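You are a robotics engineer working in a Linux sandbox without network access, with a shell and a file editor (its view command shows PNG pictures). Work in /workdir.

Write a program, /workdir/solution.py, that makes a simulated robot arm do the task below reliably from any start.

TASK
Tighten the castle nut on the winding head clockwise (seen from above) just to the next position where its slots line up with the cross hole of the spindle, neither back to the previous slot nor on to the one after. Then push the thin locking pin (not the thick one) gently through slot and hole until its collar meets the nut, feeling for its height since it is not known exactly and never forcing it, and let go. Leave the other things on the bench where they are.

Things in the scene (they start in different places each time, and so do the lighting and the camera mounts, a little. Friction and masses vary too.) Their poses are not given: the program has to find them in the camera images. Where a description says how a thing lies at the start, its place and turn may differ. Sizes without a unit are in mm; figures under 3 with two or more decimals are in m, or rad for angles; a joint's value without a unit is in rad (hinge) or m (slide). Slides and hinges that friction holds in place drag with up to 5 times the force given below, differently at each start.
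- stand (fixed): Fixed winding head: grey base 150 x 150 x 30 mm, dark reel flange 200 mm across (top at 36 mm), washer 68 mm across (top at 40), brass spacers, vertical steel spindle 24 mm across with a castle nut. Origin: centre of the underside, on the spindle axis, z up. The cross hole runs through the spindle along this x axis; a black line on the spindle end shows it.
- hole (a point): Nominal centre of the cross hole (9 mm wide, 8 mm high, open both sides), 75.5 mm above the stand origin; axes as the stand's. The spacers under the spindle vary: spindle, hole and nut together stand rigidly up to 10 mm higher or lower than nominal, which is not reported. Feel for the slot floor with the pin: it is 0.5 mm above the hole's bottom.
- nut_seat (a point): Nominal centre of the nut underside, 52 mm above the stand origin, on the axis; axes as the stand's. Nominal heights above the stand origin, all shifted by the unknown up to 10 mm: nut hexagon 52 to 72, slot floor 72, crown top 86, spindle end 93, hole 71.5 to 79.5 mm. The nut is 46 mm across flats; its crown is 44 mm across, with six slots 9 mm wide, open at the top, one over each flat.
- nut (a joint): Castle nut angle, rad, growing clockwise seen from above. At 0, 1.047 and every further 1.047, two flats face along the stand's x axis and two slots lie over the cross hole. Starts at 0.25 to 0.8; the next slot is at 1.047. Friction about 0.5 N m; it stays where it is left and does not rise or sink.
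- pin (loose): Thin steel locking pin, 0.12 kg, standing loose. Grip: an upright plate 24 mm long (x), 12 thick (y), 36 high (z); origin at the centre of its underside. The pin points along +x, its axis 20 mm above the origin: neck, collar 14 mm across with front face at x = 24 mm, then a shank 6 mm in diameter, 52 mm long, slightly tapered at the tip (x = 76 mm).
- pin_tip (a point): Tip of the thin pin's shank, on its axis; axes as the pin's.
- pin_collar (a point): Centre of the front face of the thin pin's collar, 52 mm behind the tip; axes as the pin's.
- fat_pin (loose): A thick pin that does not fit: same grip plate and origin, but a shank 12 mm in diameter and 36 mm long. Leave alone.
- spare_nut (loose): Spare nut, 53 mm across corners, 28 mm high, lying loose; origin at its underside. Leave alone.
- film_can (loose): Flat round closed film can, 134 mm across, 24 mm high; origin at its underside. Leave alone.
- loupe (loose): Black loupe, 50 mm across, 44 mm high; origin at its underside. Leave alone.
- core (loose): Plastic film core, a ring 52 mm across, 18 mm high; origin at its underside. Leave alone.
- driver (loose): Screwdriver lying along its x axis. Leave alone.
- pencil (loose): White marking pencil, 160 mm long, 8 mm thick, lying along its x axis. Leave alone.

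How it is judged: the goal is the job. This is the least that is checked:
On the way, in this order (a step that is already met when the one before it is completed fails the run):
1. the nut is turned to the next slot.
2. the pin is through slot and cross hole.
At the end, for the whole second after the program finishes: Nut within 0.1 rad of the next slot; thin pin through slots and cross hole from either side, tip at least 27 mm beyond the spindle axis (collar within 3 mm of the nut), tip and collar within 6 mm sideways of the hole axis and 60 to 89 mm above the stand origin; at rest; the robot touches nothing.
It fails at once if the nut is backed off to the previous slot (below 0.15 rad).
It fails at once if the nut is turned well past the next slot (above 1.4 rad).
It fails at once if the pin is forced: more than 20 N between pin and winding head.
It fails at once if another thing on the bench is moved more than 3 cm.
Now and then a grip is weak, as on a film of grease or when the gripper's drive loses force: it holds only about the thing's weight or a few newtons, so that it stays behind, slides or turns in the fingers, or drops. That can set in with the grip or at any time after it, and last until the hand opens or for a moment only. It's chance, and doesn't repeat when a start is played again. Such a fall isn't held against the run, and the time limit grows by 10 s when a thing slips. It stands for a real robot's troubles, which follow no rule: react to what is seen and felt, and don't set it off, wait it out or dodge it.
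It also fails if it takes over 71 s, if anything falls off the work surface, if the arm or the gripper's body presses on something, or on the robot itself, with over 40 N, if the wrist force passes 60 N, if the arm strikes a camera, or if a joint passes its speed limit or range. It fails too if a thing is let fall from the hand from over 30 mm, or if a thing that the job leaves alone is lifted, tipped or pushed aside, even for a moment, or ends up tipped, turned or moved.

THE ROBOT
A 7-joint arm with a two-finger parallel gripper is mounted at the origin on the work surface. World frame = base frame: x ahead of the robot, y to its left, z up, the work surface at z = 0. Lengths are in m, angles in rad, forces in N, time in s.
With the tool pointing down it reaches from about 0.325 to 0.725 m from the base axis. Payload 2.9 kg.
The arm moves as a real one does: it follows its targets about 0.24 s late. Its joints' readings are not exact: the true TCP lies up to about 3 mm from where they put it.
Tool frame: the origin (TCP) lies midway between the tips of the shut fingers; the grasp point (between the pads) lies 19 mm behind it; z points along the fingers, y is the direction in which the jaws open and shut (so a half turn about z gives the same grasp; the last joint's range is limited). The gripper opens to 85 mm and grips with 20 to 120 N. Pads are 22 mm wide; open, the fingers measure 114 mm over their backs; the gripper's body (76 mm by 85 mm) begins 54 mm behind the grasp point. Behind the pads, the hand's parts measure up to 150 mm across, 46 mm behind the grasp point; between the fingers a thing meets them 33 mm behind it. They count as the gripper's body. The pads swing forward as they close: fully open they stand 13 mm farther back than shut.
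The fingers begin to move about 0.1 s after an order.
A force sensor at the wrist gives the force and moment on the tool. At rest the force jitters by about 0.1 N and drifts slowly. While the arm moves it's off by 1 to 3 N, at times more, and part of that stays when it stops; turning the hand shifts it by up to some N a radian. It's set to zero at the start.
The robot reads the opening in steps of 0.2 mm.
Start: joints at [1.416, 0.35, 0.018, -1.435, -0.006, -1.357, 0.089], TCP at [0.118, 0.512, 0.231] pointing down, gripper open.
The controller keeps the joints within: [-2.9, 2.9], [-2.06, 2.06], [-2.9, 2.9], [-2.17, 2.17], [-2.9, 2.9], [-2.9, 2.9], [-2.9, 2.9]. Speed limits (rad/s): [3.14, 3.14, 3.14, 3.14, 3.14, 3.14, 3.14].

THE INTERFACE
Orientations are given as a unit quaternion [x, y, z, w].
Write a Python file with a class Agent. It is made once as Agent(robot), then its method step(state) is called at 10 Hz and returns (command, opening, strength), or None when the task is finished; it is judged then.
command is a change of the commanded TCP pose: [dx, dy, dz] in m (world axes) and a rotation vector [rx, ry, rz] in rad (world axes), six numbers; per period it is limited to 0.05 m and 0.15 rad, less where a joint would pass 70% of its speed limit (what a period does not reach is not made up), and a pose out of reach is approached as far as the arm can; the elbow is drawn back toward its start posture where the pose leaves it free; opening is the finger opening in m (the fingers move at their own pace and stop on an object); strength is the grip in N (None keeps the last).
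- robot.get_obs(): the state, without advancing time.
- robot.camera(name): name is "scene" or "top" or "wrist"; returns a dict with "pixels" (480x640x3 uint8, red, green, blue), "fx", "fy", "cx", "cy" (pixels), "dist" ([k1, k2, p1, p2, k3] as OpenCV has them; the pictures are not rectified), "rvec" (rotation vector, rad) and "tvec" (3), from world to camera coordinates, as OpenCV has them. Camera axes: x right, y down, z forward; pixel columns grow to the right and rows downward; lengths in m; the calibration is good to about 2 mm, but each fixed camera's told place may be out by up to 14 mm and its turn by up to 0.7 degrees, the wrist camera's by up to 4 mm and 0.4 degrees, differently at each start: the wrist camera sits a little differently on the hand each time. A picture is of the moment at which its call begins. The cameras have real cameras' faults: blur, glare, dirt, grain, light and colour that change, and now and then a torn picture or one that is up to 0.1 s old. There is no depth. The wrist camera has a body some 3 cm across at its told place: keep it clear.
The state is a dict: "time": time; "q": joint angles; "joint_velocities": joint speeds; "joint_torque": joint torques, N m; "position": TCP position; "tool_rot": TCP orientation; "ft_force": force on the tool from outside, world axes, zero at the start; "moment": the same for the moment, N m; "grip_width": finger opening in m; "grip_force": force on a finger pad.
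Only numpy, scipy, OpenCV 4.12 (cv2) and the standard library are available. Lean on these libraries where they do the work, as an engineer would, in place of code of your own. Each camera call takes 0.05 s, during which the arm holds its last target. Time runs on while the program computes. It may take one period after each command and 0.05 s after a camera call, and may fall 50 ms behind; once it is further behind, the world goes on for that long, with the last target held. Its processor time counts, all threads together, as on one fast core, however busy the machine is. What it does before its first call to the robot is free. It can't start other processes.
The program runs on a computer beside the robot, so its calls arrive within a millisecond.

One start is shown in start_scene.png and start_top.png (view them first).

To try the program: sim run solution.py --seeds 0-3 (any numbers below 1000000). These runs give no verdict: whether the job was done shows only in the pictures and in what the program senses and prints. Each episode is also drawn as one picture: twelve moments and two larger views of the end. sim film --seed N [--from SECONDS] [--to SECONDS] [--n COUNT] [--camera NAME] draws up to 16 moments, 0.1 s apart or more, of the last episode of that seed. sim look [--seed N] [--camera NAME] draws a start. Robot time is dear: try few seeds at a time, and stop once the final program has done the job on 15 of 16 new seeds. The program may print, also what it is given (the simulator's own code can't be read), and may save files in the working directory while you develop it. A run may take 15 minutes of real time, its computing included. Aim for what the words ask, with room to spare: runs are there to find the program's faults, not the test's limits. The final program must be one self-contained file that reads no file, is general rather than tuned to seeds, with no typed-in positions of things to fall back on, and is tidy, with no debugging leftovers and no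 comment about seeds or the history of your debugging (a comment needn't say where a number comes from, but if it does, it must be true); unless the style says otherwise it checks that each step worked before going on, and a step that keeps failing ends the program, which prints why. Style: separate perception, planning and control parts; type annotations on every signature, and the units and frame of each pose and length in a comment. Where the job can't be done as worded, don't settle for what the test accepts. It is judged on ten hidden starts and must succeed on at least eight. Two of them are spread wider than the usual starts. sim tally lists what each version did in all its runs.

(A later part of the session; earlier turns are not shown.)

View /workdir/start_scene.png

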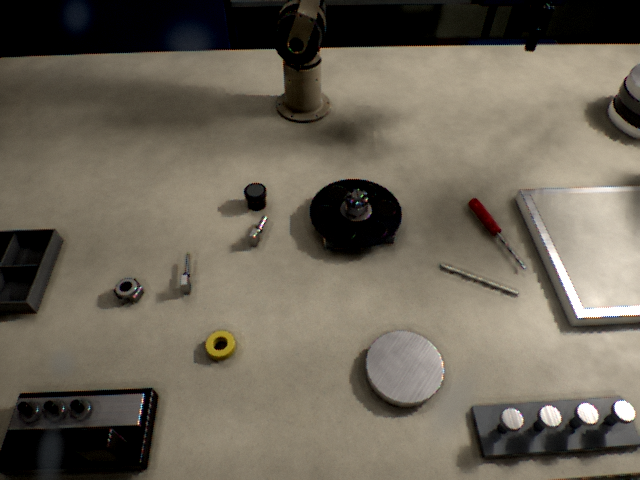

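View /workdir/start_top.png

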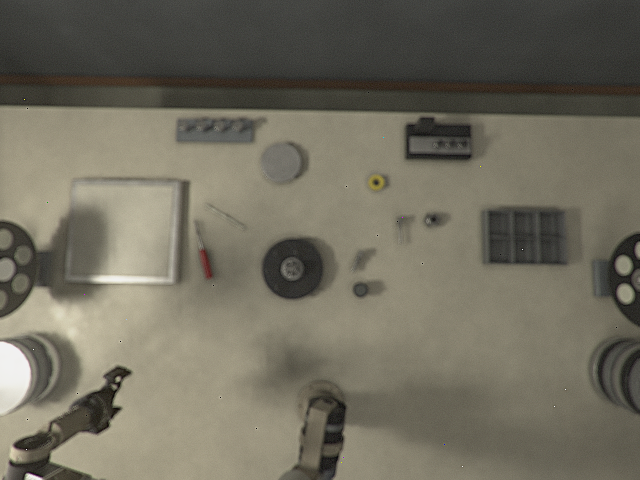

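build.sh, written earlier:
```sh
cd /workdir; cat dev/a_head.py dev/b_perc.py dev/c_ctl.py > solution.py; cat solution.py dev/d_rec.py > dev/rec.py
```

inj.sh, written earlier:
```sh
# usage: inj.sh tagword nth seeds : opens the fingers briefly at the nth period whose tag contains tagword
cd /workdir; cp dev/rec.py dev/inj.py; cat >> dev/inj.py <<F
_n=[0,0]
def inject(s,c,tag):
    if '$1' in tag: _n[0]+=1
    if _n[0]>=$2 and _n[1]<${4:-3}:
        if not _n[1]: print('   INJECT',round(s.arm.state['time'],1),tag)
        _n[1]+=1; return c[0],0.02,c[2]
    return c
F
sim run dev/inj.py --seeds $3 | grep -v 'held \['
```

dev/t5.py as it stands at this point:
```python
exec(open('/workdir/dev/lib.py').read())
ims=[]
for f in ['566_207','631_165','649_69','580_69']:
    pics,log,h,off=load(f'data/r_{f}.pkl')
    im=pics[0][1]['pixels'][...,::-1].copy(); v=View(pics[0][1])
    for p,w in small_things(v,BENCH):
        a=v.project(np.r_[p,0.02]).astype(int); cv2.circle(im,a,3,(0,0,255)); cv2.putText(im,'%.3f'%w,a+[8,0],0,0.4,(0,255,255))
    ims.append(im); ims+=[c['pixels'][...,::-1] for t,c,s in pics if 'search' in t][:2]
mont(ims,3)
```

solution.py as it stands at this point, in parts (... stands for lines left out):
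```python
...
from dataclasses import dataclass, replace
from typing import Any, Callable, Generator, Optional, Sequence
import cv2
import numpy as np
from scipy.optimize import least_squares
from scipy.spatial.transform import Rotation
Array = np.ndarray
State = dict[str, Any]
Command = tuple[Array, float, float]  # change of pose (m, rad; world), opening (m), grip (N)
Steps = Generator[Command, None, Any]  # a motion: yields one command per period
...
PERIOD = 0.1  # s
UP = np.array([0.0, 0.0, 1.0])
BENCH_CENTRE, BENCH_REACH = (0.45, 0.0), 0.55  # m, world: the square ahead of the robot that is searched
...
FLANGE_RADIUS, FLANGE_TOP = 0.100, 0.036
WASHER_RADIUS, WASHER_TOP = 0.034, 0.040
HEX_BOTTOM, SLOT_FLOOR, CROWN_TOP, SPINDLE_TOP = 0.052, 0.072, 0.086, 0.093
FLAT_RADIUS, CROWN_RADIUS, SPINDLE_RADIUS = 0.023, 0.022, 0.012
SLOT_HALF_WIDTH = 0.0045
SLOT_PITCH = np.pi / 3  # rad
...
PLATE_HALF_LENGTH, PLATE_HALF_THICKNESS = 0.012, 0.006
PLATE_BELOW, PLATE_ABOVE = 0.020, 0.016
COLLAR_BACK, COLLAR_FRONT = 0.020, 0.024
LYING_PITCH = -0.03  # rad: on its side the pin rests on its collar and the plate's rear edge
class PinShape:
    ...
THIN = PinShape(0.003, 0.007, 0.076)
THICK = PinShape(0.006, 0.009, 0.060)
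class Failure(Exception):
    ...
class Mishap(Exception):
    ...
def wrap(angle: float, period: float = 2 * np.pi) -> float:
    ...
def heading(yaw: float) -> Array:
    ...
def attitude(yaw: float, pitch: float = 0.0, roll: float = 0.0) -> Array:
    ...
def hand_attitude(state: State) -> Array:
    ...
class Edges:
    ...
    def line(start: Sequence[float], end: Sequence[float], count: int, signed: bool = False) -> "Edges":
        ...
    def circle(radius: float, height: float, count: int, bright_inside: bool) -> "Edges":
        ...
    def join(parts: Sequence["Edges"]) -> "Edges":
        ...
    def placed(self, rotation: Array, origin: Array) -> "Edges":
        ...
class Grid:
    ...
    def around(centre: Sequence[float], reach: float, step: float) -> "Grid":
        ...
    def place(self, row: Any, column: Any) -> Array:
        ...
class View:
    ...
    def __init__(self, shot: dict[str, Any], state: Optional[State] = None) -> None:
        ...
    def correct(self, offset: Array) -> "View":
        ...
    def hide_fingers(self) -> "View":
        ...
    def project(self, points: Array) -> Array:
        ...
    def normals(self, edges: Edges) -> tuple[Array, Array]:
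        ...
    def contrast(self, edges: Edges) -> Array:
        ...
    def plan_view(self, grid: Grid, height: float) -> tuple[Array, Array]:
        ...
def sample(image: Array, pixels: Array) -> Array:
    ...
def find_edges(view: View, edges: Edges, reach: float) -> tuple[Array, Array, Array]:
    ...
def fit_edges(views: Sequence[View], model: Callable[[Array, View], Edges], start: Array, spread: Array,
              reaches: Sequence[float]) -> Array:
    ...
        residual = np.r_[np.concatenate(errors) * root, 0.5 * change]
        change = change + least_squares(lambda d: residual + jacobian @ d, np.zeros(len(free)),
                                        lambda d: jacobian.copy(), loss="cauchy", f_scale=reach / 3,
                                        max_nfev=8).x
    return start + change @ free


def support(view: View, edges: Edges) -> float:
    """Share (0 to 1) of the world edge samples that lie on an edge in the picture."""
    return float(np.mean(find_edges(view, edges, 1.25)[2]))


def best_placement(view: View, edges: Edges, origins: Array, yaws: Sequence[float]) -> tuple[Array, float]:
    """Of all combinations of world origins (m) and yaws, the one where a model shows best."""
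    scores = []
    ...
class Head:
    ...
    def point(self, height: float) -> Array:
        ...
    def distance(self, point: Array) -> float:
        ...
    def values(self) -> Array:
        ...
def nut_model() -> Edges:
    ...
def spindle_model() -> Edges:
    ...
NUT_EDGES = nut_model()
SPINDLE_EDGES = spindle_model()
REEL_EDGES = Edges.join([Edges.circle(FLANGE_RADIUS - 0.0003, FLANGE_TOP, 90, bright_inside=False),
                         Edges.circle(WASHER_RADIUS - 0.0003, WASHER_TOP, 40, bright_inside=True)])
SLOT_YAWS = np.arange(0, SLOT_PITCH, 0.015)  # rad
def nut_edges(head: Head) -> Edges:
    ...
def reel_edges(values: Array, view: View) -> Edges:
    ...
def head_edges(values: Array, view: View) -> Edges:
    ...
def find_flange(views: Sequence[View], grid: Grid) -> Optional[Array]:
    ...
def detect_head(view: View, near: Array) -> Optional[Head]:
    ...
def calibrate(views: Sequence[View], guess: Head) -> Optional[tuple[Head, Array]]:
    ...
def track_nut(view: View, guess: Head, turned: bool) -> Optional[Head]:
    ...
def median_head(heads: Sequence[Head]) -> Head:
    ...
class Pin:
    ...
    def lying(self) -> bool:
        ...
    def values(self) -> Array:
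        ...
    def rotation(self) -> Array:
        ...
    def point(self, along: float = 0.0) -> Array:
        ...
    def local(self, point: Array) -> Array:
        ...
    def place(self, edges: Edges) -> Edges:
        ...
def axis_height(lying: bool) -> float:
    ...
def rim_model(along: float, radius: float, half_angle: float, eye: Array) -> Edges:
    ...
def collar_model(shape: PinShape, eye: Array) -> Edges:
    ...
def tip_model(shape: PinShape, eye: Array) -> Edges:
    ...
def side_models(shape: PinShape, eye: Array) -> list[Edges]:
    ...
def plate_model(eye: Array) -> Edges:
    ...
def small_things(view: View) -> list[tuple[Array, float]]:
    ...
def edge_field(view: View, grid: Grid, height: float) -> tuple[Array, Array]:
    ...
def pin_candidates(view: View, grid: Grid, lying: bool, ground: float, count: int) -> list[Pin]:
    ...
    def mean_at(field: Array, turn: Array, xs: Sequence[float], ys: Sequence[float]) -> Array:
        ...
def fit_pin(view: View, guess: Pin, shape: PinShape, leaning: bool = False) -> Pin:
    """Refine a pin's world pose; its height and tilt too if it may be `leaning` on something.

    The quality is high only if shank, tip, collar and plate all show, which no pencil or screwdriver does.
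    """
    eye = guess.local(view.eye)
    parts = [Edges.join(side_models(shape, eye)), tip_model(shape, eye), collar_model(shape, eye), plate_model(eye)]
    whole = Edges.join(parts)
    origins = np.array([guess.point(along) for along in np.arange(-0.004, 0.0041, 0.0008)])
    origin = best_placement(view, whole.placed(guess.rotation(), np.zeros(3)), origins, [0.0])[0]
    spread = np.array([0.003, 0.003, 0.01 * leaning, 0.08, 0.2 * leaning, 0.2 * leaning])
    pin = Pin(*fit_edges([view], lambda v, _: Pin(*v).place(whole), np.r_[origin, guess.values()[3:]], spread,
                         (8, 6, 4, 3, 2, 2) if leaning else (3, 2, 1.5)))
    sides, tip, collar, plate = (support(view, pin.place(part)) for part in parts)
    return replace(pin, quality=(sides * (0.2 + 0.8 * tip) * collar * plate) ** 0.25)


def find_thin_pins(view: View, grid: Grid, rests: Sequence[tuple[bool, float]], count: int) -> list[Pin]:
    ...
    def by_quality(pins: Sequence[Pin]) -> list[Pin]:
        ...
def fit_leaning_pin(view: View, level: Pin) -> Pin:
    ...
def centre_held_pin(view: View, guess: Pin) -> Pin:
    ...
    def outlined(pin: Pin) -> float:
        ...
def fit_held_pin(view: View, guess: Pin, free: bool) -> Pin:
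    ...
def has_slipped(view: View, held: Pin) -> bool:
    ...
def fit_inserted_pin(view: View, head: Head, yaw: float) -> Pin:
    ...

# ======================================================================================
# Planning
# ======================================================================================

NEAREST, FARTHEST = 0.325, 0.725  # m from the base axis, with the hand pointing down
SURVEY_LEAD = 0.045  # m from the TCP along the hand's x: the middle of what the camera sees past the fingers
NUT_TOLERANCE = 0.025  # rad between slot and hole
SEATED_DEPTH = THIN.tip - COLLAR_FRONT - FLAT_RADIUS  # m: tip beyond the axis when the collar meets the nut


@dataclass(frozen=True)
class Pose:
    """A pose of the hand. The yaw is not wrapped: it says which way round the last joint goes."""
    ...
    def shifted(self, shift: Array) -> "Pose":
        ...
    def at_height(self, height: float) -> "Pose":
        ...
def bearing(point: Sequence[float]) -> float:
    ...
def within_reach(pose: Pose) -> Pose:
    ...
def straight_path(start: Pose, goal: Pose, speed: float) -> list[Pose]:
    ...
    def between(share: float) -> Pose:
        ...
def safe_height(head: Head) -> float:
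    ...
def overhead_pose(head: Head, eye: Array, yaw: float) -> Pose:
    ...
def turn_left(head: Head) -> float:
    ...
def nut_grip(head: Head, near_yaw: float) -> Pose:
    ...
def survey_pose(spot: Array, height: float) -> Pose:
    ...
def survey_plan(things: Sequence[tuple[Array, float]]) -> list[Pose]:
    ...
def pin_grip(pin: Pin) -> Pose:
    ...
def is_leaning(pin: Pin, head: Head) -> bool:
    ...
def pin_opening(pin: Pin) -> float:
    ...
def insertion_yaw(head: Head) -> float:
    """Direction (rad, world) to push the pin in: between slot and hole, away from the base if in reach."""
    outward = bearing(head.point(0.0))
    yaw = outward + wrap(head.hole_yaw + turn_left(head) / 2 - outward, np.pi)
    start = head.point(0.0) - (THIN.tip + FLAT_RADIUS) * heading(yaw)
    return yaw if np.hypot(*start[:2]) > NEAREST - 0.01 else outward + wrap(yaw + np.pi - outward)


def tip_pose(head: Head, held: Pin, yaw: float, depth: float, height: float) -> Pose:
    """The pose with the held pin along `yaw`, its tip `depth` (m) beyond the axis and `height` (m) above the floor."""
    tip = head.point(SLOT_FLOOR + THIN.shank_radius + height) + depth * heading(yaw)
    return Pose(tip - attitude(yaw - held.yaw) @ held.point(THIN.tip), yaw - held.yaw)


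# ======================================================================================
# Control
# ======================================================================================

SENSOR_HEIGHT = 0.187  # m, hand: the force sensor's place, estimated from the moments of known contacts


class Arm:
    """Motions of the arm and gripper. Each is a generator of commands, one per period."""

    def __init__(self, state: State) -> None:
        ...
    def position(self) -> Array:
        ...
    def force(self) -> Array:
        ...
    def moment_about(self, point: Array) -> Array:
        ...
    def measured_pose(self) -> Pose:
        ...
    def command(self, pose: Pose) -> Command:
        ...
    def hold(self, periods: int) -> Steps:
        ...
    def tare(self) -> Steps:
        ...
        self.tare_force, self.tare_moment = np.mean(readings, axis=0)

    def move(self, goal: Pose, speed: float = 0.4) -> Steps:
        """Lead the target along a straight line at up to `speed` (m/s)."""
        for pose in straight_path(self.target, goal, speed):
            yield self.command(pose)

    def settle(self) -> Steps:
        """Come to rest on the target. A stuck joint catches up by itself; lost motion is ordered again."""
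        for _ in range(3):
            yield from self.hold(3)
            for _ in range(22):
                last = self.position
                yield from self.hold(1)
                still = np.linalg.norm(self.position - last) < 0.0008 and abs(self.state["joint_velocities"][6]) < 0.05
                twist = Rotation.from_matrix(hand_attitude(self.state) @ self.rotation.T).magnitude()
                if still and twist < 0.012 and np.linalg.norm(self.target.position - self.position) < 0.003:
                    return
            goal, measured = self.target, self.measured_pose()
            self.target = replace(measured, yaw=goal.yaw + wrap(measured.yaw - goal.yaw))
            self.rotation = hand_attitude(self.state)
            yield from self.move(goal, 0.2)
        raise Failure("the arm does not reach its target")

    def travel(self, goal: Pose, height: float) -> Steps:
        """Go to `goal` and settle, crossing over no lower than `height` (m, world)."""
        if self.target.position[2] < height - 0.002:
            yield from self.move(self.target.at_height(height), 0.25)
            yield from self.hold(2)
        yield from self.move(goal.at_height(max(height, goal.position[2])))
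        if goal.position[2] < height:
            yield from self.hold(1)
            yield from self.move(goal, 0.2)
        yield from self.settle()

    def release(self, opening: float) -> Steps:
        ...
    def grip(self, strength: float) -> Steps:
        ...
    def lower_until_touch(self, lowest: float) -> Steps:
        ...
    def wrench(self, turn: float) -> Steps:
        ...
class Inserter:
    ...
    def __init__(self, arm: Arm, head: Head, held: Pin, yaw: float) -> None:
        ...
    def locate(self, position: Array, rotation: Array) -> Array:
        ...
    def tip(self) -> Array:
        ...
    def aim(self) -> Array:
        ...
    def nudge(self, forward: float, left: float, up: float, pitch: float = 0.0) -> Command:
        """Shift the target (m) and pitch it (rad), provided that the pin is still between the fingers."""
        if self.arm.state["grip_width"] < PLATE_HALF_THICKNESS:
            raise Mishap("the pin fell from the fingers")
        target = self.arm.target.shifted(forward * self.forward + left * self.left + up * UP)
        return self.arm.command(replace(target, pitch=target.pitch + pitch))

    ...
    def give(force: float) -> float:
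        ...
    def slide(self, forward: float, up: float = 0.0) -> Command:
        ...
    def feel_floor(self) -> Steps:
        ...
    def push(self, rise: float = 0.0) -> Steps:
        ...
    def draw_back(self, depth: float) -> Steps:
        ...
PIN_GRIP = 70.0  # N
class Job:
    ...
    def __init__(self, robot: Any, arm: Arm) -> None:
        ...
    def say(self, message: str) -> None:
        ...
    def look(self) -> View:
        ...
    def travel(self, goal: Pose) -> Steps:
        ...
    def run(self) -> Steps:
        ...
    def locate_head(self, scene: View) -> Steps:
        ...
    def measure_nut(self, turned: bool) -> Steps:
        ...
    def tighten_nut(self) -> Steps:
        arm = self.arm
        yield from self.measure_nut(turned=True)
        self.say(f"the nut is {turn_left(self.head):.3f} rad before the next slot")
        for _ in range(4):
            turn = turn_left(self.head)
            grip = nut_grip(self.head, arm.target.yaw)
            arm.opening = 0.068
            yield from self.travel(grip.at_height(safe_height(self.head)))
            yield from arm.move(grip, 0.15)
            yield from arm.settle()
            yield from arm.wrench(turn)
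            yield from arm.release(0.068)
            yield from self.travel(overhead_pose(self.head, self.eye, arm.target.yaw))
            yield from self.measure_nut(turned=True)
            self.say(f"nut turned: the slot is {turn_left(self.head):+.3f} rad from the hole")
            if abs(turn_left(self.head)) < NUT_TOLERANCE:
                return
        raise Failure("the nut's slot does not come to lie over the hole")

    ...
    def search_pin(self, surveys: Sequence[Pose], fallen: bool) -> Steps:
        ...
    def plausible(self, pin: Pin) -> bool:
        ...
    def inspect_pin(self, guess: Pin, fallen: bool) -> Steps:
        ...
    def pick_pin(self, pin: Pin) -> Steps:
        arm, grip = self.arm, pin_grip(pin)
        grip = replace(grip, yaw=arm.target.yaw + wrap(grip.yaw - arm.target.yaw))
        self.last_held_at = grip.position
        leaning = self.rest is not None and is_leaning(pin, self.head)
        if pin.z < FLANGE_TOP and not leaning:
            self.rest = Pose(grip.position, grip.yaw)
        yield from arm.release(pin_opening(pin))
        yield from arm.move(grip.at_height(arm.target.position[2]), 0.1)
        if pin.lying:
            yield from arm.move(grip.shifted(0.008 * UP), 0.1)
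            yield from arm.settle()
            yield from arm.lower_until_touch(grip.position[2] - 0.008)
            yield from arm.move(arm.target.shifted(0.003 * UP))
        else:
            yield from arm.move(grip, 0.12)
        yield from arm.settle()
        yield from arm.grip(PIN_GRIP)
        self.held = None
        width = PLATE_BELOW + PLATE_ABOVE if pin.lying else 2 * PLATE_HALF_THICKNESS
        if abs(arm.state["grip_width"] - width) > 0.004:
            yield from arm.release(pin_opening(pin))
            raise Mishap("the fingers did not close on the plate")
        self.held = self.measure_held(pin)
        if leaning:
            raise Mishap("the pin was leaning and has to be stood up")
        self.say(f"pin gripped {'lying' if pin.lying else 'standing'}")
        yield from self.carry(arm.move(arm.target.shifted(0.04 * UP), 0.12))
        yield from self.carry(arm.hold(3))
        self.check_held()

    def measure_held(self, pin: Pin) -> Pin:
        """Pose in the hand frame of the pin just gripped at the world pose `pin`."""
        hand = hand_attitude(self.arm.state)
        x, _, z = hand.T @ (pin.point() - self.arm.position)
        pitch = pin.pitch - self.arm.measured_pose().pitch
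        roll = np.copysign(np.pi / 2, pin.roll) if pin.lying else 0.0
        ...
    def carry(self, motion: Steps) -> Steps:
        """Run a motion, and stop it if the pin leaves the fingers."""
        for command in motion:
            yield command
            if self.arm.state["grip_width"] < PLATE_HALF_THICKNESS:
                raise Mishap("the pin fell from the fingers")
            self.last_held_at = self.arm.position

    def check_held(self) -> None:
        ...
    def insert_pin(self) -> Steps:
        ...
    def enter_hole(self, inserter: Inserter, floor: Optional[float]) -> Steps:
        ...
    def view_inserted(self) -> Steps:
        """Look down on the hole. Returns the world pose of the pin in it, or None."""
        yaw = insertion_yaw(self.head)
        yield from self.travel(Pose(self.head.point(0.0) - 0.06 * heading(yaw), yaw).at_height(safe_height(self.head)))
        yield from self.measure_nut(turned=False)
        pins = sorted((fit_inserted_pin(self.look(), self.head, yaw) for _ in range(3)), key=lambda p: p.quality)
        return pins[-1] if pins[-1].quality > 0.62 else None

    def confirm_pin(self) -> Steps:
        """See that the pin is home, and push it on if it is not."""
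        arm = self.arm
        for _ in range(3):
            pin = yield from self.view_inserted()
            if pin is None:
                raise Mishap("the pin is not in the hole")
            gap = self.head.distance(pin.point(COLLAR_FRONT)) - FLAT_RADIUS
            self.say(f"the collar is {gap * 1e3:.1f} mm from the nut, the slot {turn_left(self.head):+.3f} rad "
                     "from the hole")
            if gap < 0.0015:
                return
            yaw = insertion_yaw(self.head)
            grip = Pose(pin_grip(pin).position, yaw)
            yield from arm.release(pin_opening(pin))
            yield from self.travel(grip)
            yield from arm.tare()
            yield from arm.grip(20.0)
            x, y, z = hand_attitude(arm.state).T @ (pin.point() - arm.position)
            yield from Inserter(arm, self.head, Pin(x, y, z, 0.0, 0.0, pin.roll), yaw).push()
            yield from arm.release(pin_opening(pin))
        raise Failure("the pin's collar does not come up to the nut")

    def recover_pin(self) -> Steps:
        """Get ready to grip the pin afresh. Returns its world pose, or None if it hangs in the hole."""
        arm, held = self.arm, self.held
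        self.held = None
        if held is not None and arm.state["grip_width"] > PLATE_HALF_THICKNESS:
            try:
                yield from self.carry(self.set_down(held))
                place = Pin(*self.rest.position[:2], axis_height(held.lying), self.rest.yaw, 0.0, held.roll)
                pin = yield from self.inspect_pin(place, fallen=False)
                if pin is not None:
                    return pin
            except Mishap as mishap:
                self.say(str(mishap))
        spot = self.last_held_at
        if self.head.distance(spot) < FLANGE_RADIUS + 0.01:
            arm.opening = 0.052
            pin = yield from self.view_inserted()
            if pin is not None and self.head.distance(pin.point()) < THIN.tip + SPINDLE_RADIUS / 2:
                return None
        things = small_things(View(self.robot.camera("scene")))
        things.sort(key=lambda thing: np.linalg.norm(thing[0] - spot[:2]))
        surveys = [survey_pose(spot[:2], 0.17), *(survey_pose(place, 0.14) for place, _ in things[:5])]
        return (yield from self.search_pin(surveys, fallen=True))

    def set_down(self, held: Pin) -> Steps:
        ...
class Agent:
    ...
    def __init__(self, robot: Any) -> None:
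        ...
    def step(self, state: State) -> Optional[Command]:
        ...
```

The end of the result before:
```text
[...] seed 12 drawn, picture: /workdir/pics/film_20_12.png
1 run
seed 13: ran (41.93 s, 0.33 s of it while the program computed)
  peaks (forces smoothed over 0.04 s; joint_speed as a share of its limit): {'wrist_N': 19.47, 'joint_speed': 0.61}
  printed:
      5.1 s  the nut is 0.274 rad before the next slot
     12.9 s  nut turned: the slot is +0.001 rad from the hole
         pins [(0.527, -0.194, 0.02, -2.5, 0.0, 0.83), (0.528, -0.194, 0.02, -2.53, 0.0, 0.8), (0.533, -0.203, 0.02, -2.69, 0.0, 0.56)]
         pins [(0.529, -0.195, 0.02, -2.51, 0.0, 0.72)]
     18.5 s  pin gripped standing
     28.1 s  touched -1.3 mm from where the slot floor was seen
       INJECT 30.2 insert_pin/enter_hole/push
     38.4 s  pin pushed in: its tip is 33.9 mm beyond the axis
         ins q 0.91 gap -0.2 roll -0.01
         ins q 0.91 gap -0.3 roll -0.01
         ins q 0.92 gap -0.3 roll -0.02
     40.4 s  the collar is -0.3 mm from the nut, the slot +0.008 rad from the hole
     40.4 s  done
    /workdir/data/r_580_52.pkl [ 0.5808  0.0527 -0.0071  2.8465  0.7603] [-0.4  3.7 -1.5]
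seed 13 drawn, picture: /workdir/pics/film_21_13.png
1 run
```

```bash
cd /workdir; sh dev/inj.sh insert_pin/carry 22 14-14; sh dev/inj.sh insert_pin/carry 27 15-15; sh dev/inj.sh feel_floor 32 16-16; sed 's/return c\[0\],0.02,/return c[0],0.062,/' dev/inj.sh > dev/inj2.sh; sh dev/inj2.sh wrench 17 17-17 30
```

```text
seed 14: ran (52.53 s, 1.38 s of it while the program computed)
  peaks (forces smoothed over 0.04 s; joint_speed as a share of its limit): {'wrist_N': 26.38, 'joint_speed': 0.6}
  printed:
      5.1 s  the nut is 0.491 rad before the next slot
     12.9 s  nut turned: the slot is +0.004 rad from the hole
         pins [(0.548, -0.098, 0.02, -2.82, 0.0, 0.83), (0.548, -0.101, 0.02, -2.88, 0.0, 0.72)]
         pins [(0.547, -0.099, 0.02, -2.84, 0.0, 0.6)]
     19.3 s  pin gripped standing
       INJECT 22.4 insert_pin/carry
     23.0 s  the pin fell from the fingers
         pins [(0.607, -0.016, 0.006, -1.08, 1.6, 0.72), (0.611, -0.014, 0.006, -1.06, -1.6, 0.7), (0.609, -0.015, 0.006, -1.01, 1.6, 0.68)]
         pins [(0.61, -0.013, 0.006, -1.08, -1.6, 0.76), (0.609, -0.014, 0.006, -1.07, 1.6, 0.69), (0.617, -0.011, 0.006, -1.18, 1.6, 0.55)]
     32.4 s  pin gripped lying
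     41.9 s  touched -1.3 mm from where the slot floor was seen
     49.0 s  pin pushed in: its tip is 28.2 mm beyond the axis
         ins q 0.90 gap 0.1 roll 0.00
         ins q 0.90 gap 0.4 roll 0.00
         ins q 0.89 gap 0.2 roll 0.00
     51.0 s  the collar is 0.4 mm from the nut, the slot +0.002 rad from the hole
     51.0 s  done
    /workdir/data/r_658_112.pkl [0.659  0.1124 0.0042 0.4292 0.4307] [ 1.3  1.7 -0.1]
seed 14 drawn, picture: /workdir/pics/film_22_14.png
1 run
seed 15: ran (42.27 s, 5.12 s of it while the program computed)
  peaks (forces smoothed over 0.04 s; joint_speed as a share of its limit): {'wrist_N': 19.67, 'joint_speed': 0.46}
  printed:
      5.3 s  the nut is 0.713 rad before the next slot
     13.5 s  nut turned: the slot is +0.005 rad from the hole
         pins [(0.594, -0.146, 0.02, -2.76, 0.0, 0.73)]
         pins [(0.593, -0.147, 0.02, -2.75, 0.0, 0.7)]
     20.0 s  pin gripped standing
       INJECT 23.6 insert_pin/carry
     24.2 s  the pin fell from the fingers
         ins q 0.57 gap -2.5 roll -0.01
         ins q 0.57 gap -2.4 roll -0.02
         ins q 0.58 gap -2.3 roll -0.01
         pins []
         pins []
         pins []
         pins []
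         pins []
         pins []
     40.1 s  giving up: the thin pin is not to be found
    /workdir/data/r_664_38.pkl [0.6649 0.0382 0.002  2.5862 0.4963] [-0.2 -2.9 -1.8]
seed 15 drawn, picture: /workdir/pics/film_23_15.png
1 run
seed 16: ran (65.15 s, 0.3 s of it while the program computed)
  peaks (forces smoothed over 0.04 s; joint_speed as a share of its limit): {'wrist_N': 19.3, 'joint_speed': 0.45}
  printed:
      5.4 s  the nut is 0.786 rad before the next slot
     13.8 s  nut turned: the slot is -0.002 rad from the hole
         pins [(0.694, -0.026, 0.02, -2.57, 0.0, 0.65)]
         pins [(0.694, -0.027, 0.02, -2.57, 0.0, 0.68)]
     20.1 s  pin gripped standing
       INJECT 28.5 insert_pin/feel_floor
     28.8 s  touched +0.9 mm from where the slot floor was seen
     31.6 s  the pin sticks with its tip -6.9 mm from the axis
     33.2 s  the pin sticks with its tip -6.9 mm from the axis
     36.0 s  the pin does not go through the hole
         pins [(0.695, -0.028, 0.02, -2.57, 0.0, 0.76)]
     45.1 s  pin gripped standing
     54.8 s  touched -0.8 mm from where the slot floor was seen
     61.6 s  pin pushed in: its tip is 28.4 mm beyond the axis
         ins q 0.75 gap 0.5 roll 0.01
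         ins q 0.81 gap 0.6 roll 0.01
         ins q 0.79 gap 0.5 roll 0.01
     63.6 s  the collar is 0.6 mm from the nut, the slot -0.003 rad from the hole
     63.6 s  done
    /workdir/data/r_525_-23.pkl [ 0.5258 -0.0233  0.0035  2.9551  0.8577] [ 2.1  0.7 -1.4]
seed 16 drawn, picture: /workdir/pics/film_24_16.png
1 run
seed 17: ran (13.47 s, 0.12 s of it while the program computed)
  peaks (forces smoothed over 0.04 s; joint_speed as a share of its limit): {'wrist_N': 14.29, 'joint_speed': 0.46}
  printed:
      5.3 s  the nut is 0.577 rad before the next slot
       INJECT 9.2 tighten_nut/wrench
     12.2 s  giving up: the fingers do not open
    /workdir/data/r_621_55.pkl [ 0.621   0.0552 -0.0046  2.9775  0.4128] [-2.5  0.9 -1.9]
seed 17 drawn, picture: /workdir/pics/film_25_17.png
1 run
```

```bash
cd /workdir; python3 - <<'E'
exec(open('/workdir/dev/lib.py').read())
ims=[]
pics,log,h,off=load('data/r_664_38.pkl')
ims=[c['pixels'][...,::-1] for t,c,s in pics if s['time']>24 and ('search' in t or 'recover' in t)][:4]+[c['pixels'][...,::-1] for t,c,s in pics if 'view_ins' in t or 'fit_ins' in t][:1]
for f in ('658_112','482_75','525_-23','563_231'):
    pics,log,h,off=load(f'data/r_{f}.pkl')
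    t,c,s=[p for p in pics if 'inspect' in p[0]][0]; v=View(c,s).correct(off)
    p=find_thin_pins(v,Grid.around(v.tcp,0.02,0.00075),[(False,0)],2)[0]; eye=p.local(v.eye)
    parts=[*side_models(THIN,eye),tip_model(THIN,eye),collar_model(THIN,eye),plate_model(eye)]
    print(p.quality,[round(support(v,p.place(e)),2) for e in parts])
    im=cv2.undistort(c['pixels'],v.matrix,c['dist'])[...,::-1][110:323,225:385]; im=cv2.resize(im,None,fx=3,fy=3,interpolation=cv2.INTER_CUBIC)
    for u,w in (v.project(p.place(Edges.join(parts)).points)-[225,110])*3+1: cv2.circle(im,(int(u),int(w)),1,(0,0,255),-1)
    ims.append(np.pad(np.rot90(im),((0,0),(0,1),(0,0))))
mont(ims,3)
E
```

View /workdir/dev/m.png

```text
0.6116417220596526 [0.9, 0.96, 0.04, 0.71, 0.78]
0.625498195582133 [0.89, 0.57, 0.31, 0.62, 0.76]
0.6798606598939424 [0.96, 0.37, 0.46, 0.7, 0.81]
0.7963358565338335 [0.98, 0.61, 0.89, 0.81, 0.68]
```

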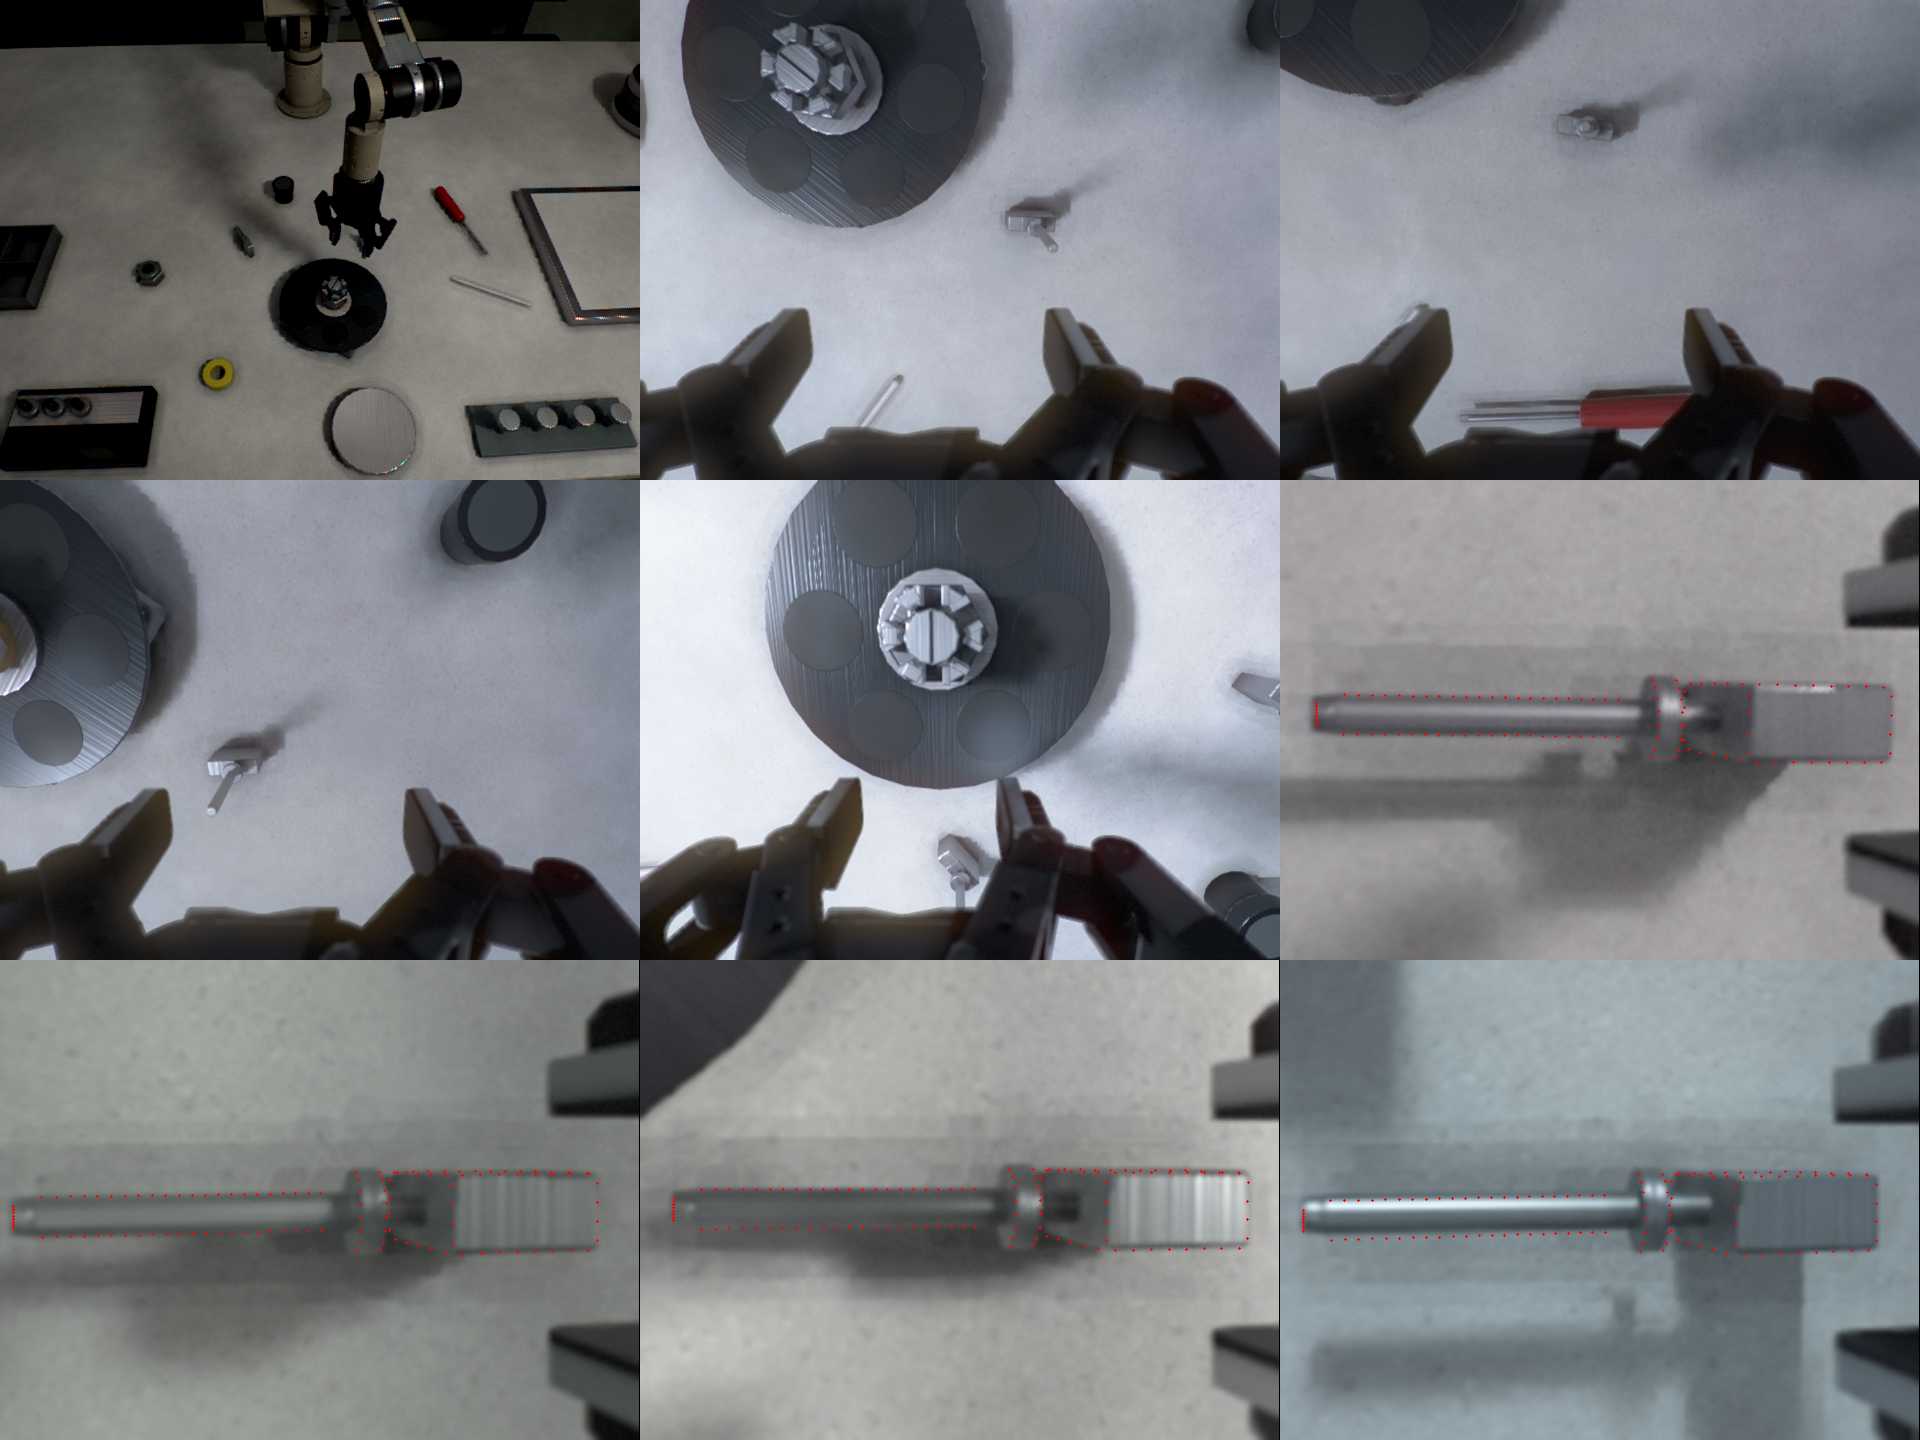

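```bash
cd /workdir; cat > dev/t7.py <<'E'
exec(open('/workdir/dev/lib.py').read())
for f in sorted(glob.glob('data/r_*')):
    pics,log,h,off=load(f)
    mz=max([abs(s['moment'][2]) for s,_,_,t in log if 'wrench' in t])
    ins=[np.array(s['ft_force']) for s,_,_,t in log if any(k in t for k in('feel','push','draw'))]
    out='%s Mz %.2f ins %.1f'%(f,mz,max([np.linalg.norm(x-ins[0]) for x in ins]) if ins else 0)
    g=[(c,s) for t,c,s in pics if 'measure_held' in t]
    if g:
        t,c,s=[p for p in pics if 'inspect' in p[0] and p[2]['time']<g[0][1]['time']][-1]; v=View(c,s).correct(off)
        p=find_thin_pins(v,Grid.around(v.tcp,0.02,0.00075),[(False,0)],2)[0]; eye=p.local(v.eye)
        e=p.place(tip_model(THIN,eye)); fo,n,w=find_edges(v,e,4); out+=' q %.2f tip px %.2f'%(p.quality,np.median(v.project(e.points)[:,1]-fo[:,1]))
    print(out)
E
python3 dev/t7.py
```

```text
data/r_482_75.pkl Mz 1.04 ins 7.6 q 0.63 tip px 1.62
data/r_525_-23.pkl Mz 0.87 ins 6.7 q 0.68 tip px 1.25
data/r_545_99.pkl Mz 1.03 ins 6.6 q 0.78 tip px 0.25
data/r_563_231.pkl Mz 1.02 ins 6.8 q 0.80 tip px 0.50
data/r_566_207.pkl Mz 1.01 ins 5.9 q 0.84 tip px 0.50
data/r_580_52.pkl Mz 0.85 ins 3.0 q 0.78 tip px 1.00
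data/r_580_69.pkl Mz 1.03 ins 4.8 q 0.85 tip px 1.00
data/r_615_130.pkl Mz 1.05 ins 6.3 q 0.79 tip px 0.87
data/r_619_92.pkl Mz 1.02 ins 5.5 q 0.73 tip px 1.25
data/r_621_55.pkl Mz 0.61 ins 0.0
data/r_631_165.pkl Mz 1.08 ins 5.2 q 0.73 tip px -0.37
data/r_631_83.pkl Mz 1.03 ins 6.3 q 0.75 tip px 0.00
data/r_649_69.pkl Mz 1.01 ins 5.0 q 0.75 tip px 0.87
data/r_658_112.pkl Mz 1.00 ins 6.3 q 0.61 tip px 1.87
data/r_659_20.pkl Mz 0.97 ins 5.9 q 0.76 tip px 1.00
data/r_664_38.pkl Mz 1.01 ins 0.0 q 0.70 tip px 1.25
```

```bash
cd /workdir; python3 - <<'E'
exec(open('dev/ed.py').read())
rep(B,'''def support(view: View, edges: Edges) -> float:
    """Share (0 to 1) of the world edge samples that lie on an edge in the picture."""
    return float(np.mean(find_edges(view, edges, 1.25)[2]))''','''def support(view: View, edges: Edges, reach: float = 1.25) -> float:
    """Share (0 to 1) of the world edge samples that lie within `reach` pixels of an edge in the picture."""
    return float(np.mean(find_edges(view, edges, reach)[2]))''')
rep(B,"    sides, tip, collar, plate = (support(view, pin.place(part)) for part in parts)\n",
"""    pixel = np.linalg.norm(eye) / view.matrix[0, 0]  # m
    reaches = (1.25, max(0.0012 / pixel, 1.25), 1.25, 1.25)  # the tip's place depends most on the pin's height
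    sides, tip, collar, plate = (support(view, pin.place(part), reach) for part, reach in zip(parts, reaches))
""")
s=open(C).read(); s=s.replace('["grip_width"] < PLATE_HALF_THICKNESS','["grip_width"] < EMPTY_WIDTH').replace('["grip_width"] > PLATE_HALF_THICKNESS','["grip_width"] > EMPTY_WIDTH'); open(C,'w').write(s)
rep(C,"SENSOR_HEIGHT = ","EMPTY_WIDTH = 0.003  # m: gripping fingers that are closer than this hold nothing\nSENSOR_HEIGHT = ")
rep(C,"NUT_TOLERANCE = 0.025","NUT_TOLERANCE = 0.03")
rep(C,"yield from arm.wrench(turn)","yield from arm.wrench(turn + np.copysign(0.005, turn))  # the grip twists a little under load")
rep(C,"        return pins[-1] if pins[-1].quality > 0.62 else None",
"""        pin = max(pins, key=lambda p: p.quality)
        return pin if pin.quality > 0.62 and collar_gap(pin, self.head) > -0.0018 else None""")
rep(C,"pins = sorted((fit_inserted_pin(self.look(), self.head, yaw) for _ in range(3)), key=lambda p: p.quality)","pins = [fit_inserted_pin(self.look(), self.head, yaw) for _ in range(3)]")
rep(C,"gap = self.head.distance(pin.point(COLLAR_FRONT)) - FLAT_RADIUS","gap = collar_gap(pin, self.head)")
rep(C,"def tip_pose(",'''def collar_gap(pin: Pin, head: Head) -> float:
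    """How far (m) the collar of a pin in the hole is from the nut."""
    return head.distance(pin.point(COLLAR_FRONT)) - FLAT_RADIUS


def tip_pose(''')
sub(C,"    def settle(self)","    def travel(self, goal: Pose, height",'''    def error(self) -> tuple[float, float]:
        """How far the hand is from its target (m, rad)."""
        twist = Rotation.from_matrix(hand_attitude(self.state) @ self.rotation.T).magnitude()
        return float(np.linalg.norm(self.target.position - self.position)), float(twist)

    def settle(self) -> Steps:
        """Come to rest on the target. A stuck joint catches up by itself; lost motion is ordered again."""
        for orders_left in (2, 1, 0):
            yield from self.hold(3)
            for _ in range(18):
                last = self.position
                yield from self.hold(1)
                still = np.linalg.norm(self.position - last) < 0.0008 and abs(self.state["joint_velocities"][6]) < 0.05
                distance, twist = self.error()
                if still and distance < 0.003 and twist < 0.012:
                    return
            if orders_left:
                goal, measured = self.target, self.measured_pose()
                self.target = replace(measured, yaw=goal.yaw + wrap(measured.yaw - goal.yaw))
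                self.rotation = hand_attitude(self.state)
                yield from self.move(goal, 0.2)
        if distance > 0.005 or twist > 0.08:
            raise Failure("the arm does not reach its target")

''')
E
sh dev/build.sh; python3 dev/t7.py | cut -d' ' -f1,6,7 | tr '\n' ' '; echo; sh dev/inj2.sh wrench 17 17-17 14; sed 's/_n\[1\]<${4:-3}:/"confirm" not in tag and c[1]<0.02 and not getattr(s,"z",0):/; s/^    return c$/    if "confirm" in tag: s.z=1\n    return c/' dev/inj.sh > dev/inj3.sh; sh dev/inj3.sh enter_hole/push 42 18-18
```

```text
data/r_482_75.pkl q 0.73 data/r_525_-23.pkl q 0.73 data/r_545_99.pkl q 0.79 data/r_563_231.pkl q 0.80 data/r_566_207.pkl q 0.84 data/r_580_52.pkl q 0.78 data/r_580_69.pkl q 0.85 data/r_615_130.pkl q 0.80 data/r_619_92.pkl q 0.76 data/r_621_55.pkl data/r_631_165.pkl q 0.78 data/r_631_83.pkl q 0.77 data/r_649_69.pkl q 0.78 data/r_658_112.pkl q 0.84 data/r_659_20.pkl q 0.80 data/r_664_38.pkl q 0.79 
seed 17: ran (50.69 s, 0.34 s of it while the program computed)
  peaks (forces smoothed over 0.04 s; joint_speed as a share of its limit): {'wrist_N': 16.77, 'joint_speed': 0.46}
  printed:
      5.3 s  the nut is 0.579 rad before the next slot
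       INJECT 9.2 tighten_nut/wrench
     13.1 s  nut turned: the slot is +0.463 rad from the hole
     21.2 s  nut turned: the slot is +0.003 rad from the hole
         pins [(0.552, -0.119, 0.02, 2.67, 0.0, 0.86), (0.547, -0.127, 0.02, 2.53, 0.0, 0.58)]
         pins [(0.55, -0.12, 0.02, 2.67, 0.0, 0.83)]
     30.3 s  pin gripped standing
     40.0 s  touched -1.1 mm from where the slot floor was seen
     47.1 s  pin pushed in: its tip is 28.5 mm beyond the axis
         ins q 0.88 gap 0.8 roll 0.00
         ins q 0.87 gap 0.6 roll -0.00
         ins q 0.86 gap 0.3 roll 0.00
     49.2 s  the collar is 0.8 mm from the nut, the slot -0.006 rad from the hole
     49.2 s  done
    /workdir/data/r_620_55.pkl [ 0.6209  0.0555 -0.0045  2.9731  0.8723] [-2.5  0.9 -1.9]
seed 17 drawn, picture: /workdir/pics/film_26_17.png
1 run
seed 18: ran (53.44 s, 0.24 s of it while the program computed)
  peaks (forces smoothed over 0.04 s; joint_speed as a share of its limit): {'wrist_N': 20.56, 'joint_speed': 0.58}
  printed:
      4.5 s  the nut is 0.487 rad before the next slot
     12.3 s  nut turned: the slot is -0.004 rad from the hole
         pins [(0.541, -0.105, 0.02, 2.72, 0.0, 0.79)]
         pins [(0.541, -0.108, 0.02, 2.7, 0.0, 0.76)]
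     21.5 s  pin gripped standing
     31.4 s  touched -1.6 mm from where the slot floor was seen
       INJECT 35.5 insert_pin/enter_hole/push
     40.3 s  pin pushed in: its tip is 34.2 mm beyond the axis
         ins q 0.70 gap 21.5 roll 0.01
         ins q 0.72 gap 21.0 roll 0.01
         ins q 0.70 gap 21.1 roll 0.01
     42.1 s  the collar is 21.0 mm from the nut, the slot -0.012 rad from the hole
         ins q 0.82 gap 0.1 roll -0.00
         ins q 0.84 gap 0.1 roll -0.00
         ins q 0.84 gap 0.1 roll -0.01
     51.9 s  the collar is 0.1 mm from the nut, the slot -0.005 rad from the hole
     51.9 s  done
    /workdir/data/r_451_182.pkl [0.4513 0.183  0.0108 2.63   0.5301] [ 1.9  1.9 -2.1]
seed 18 drawn, picture: /workdir/pics/film_27_18.png
1 run
```

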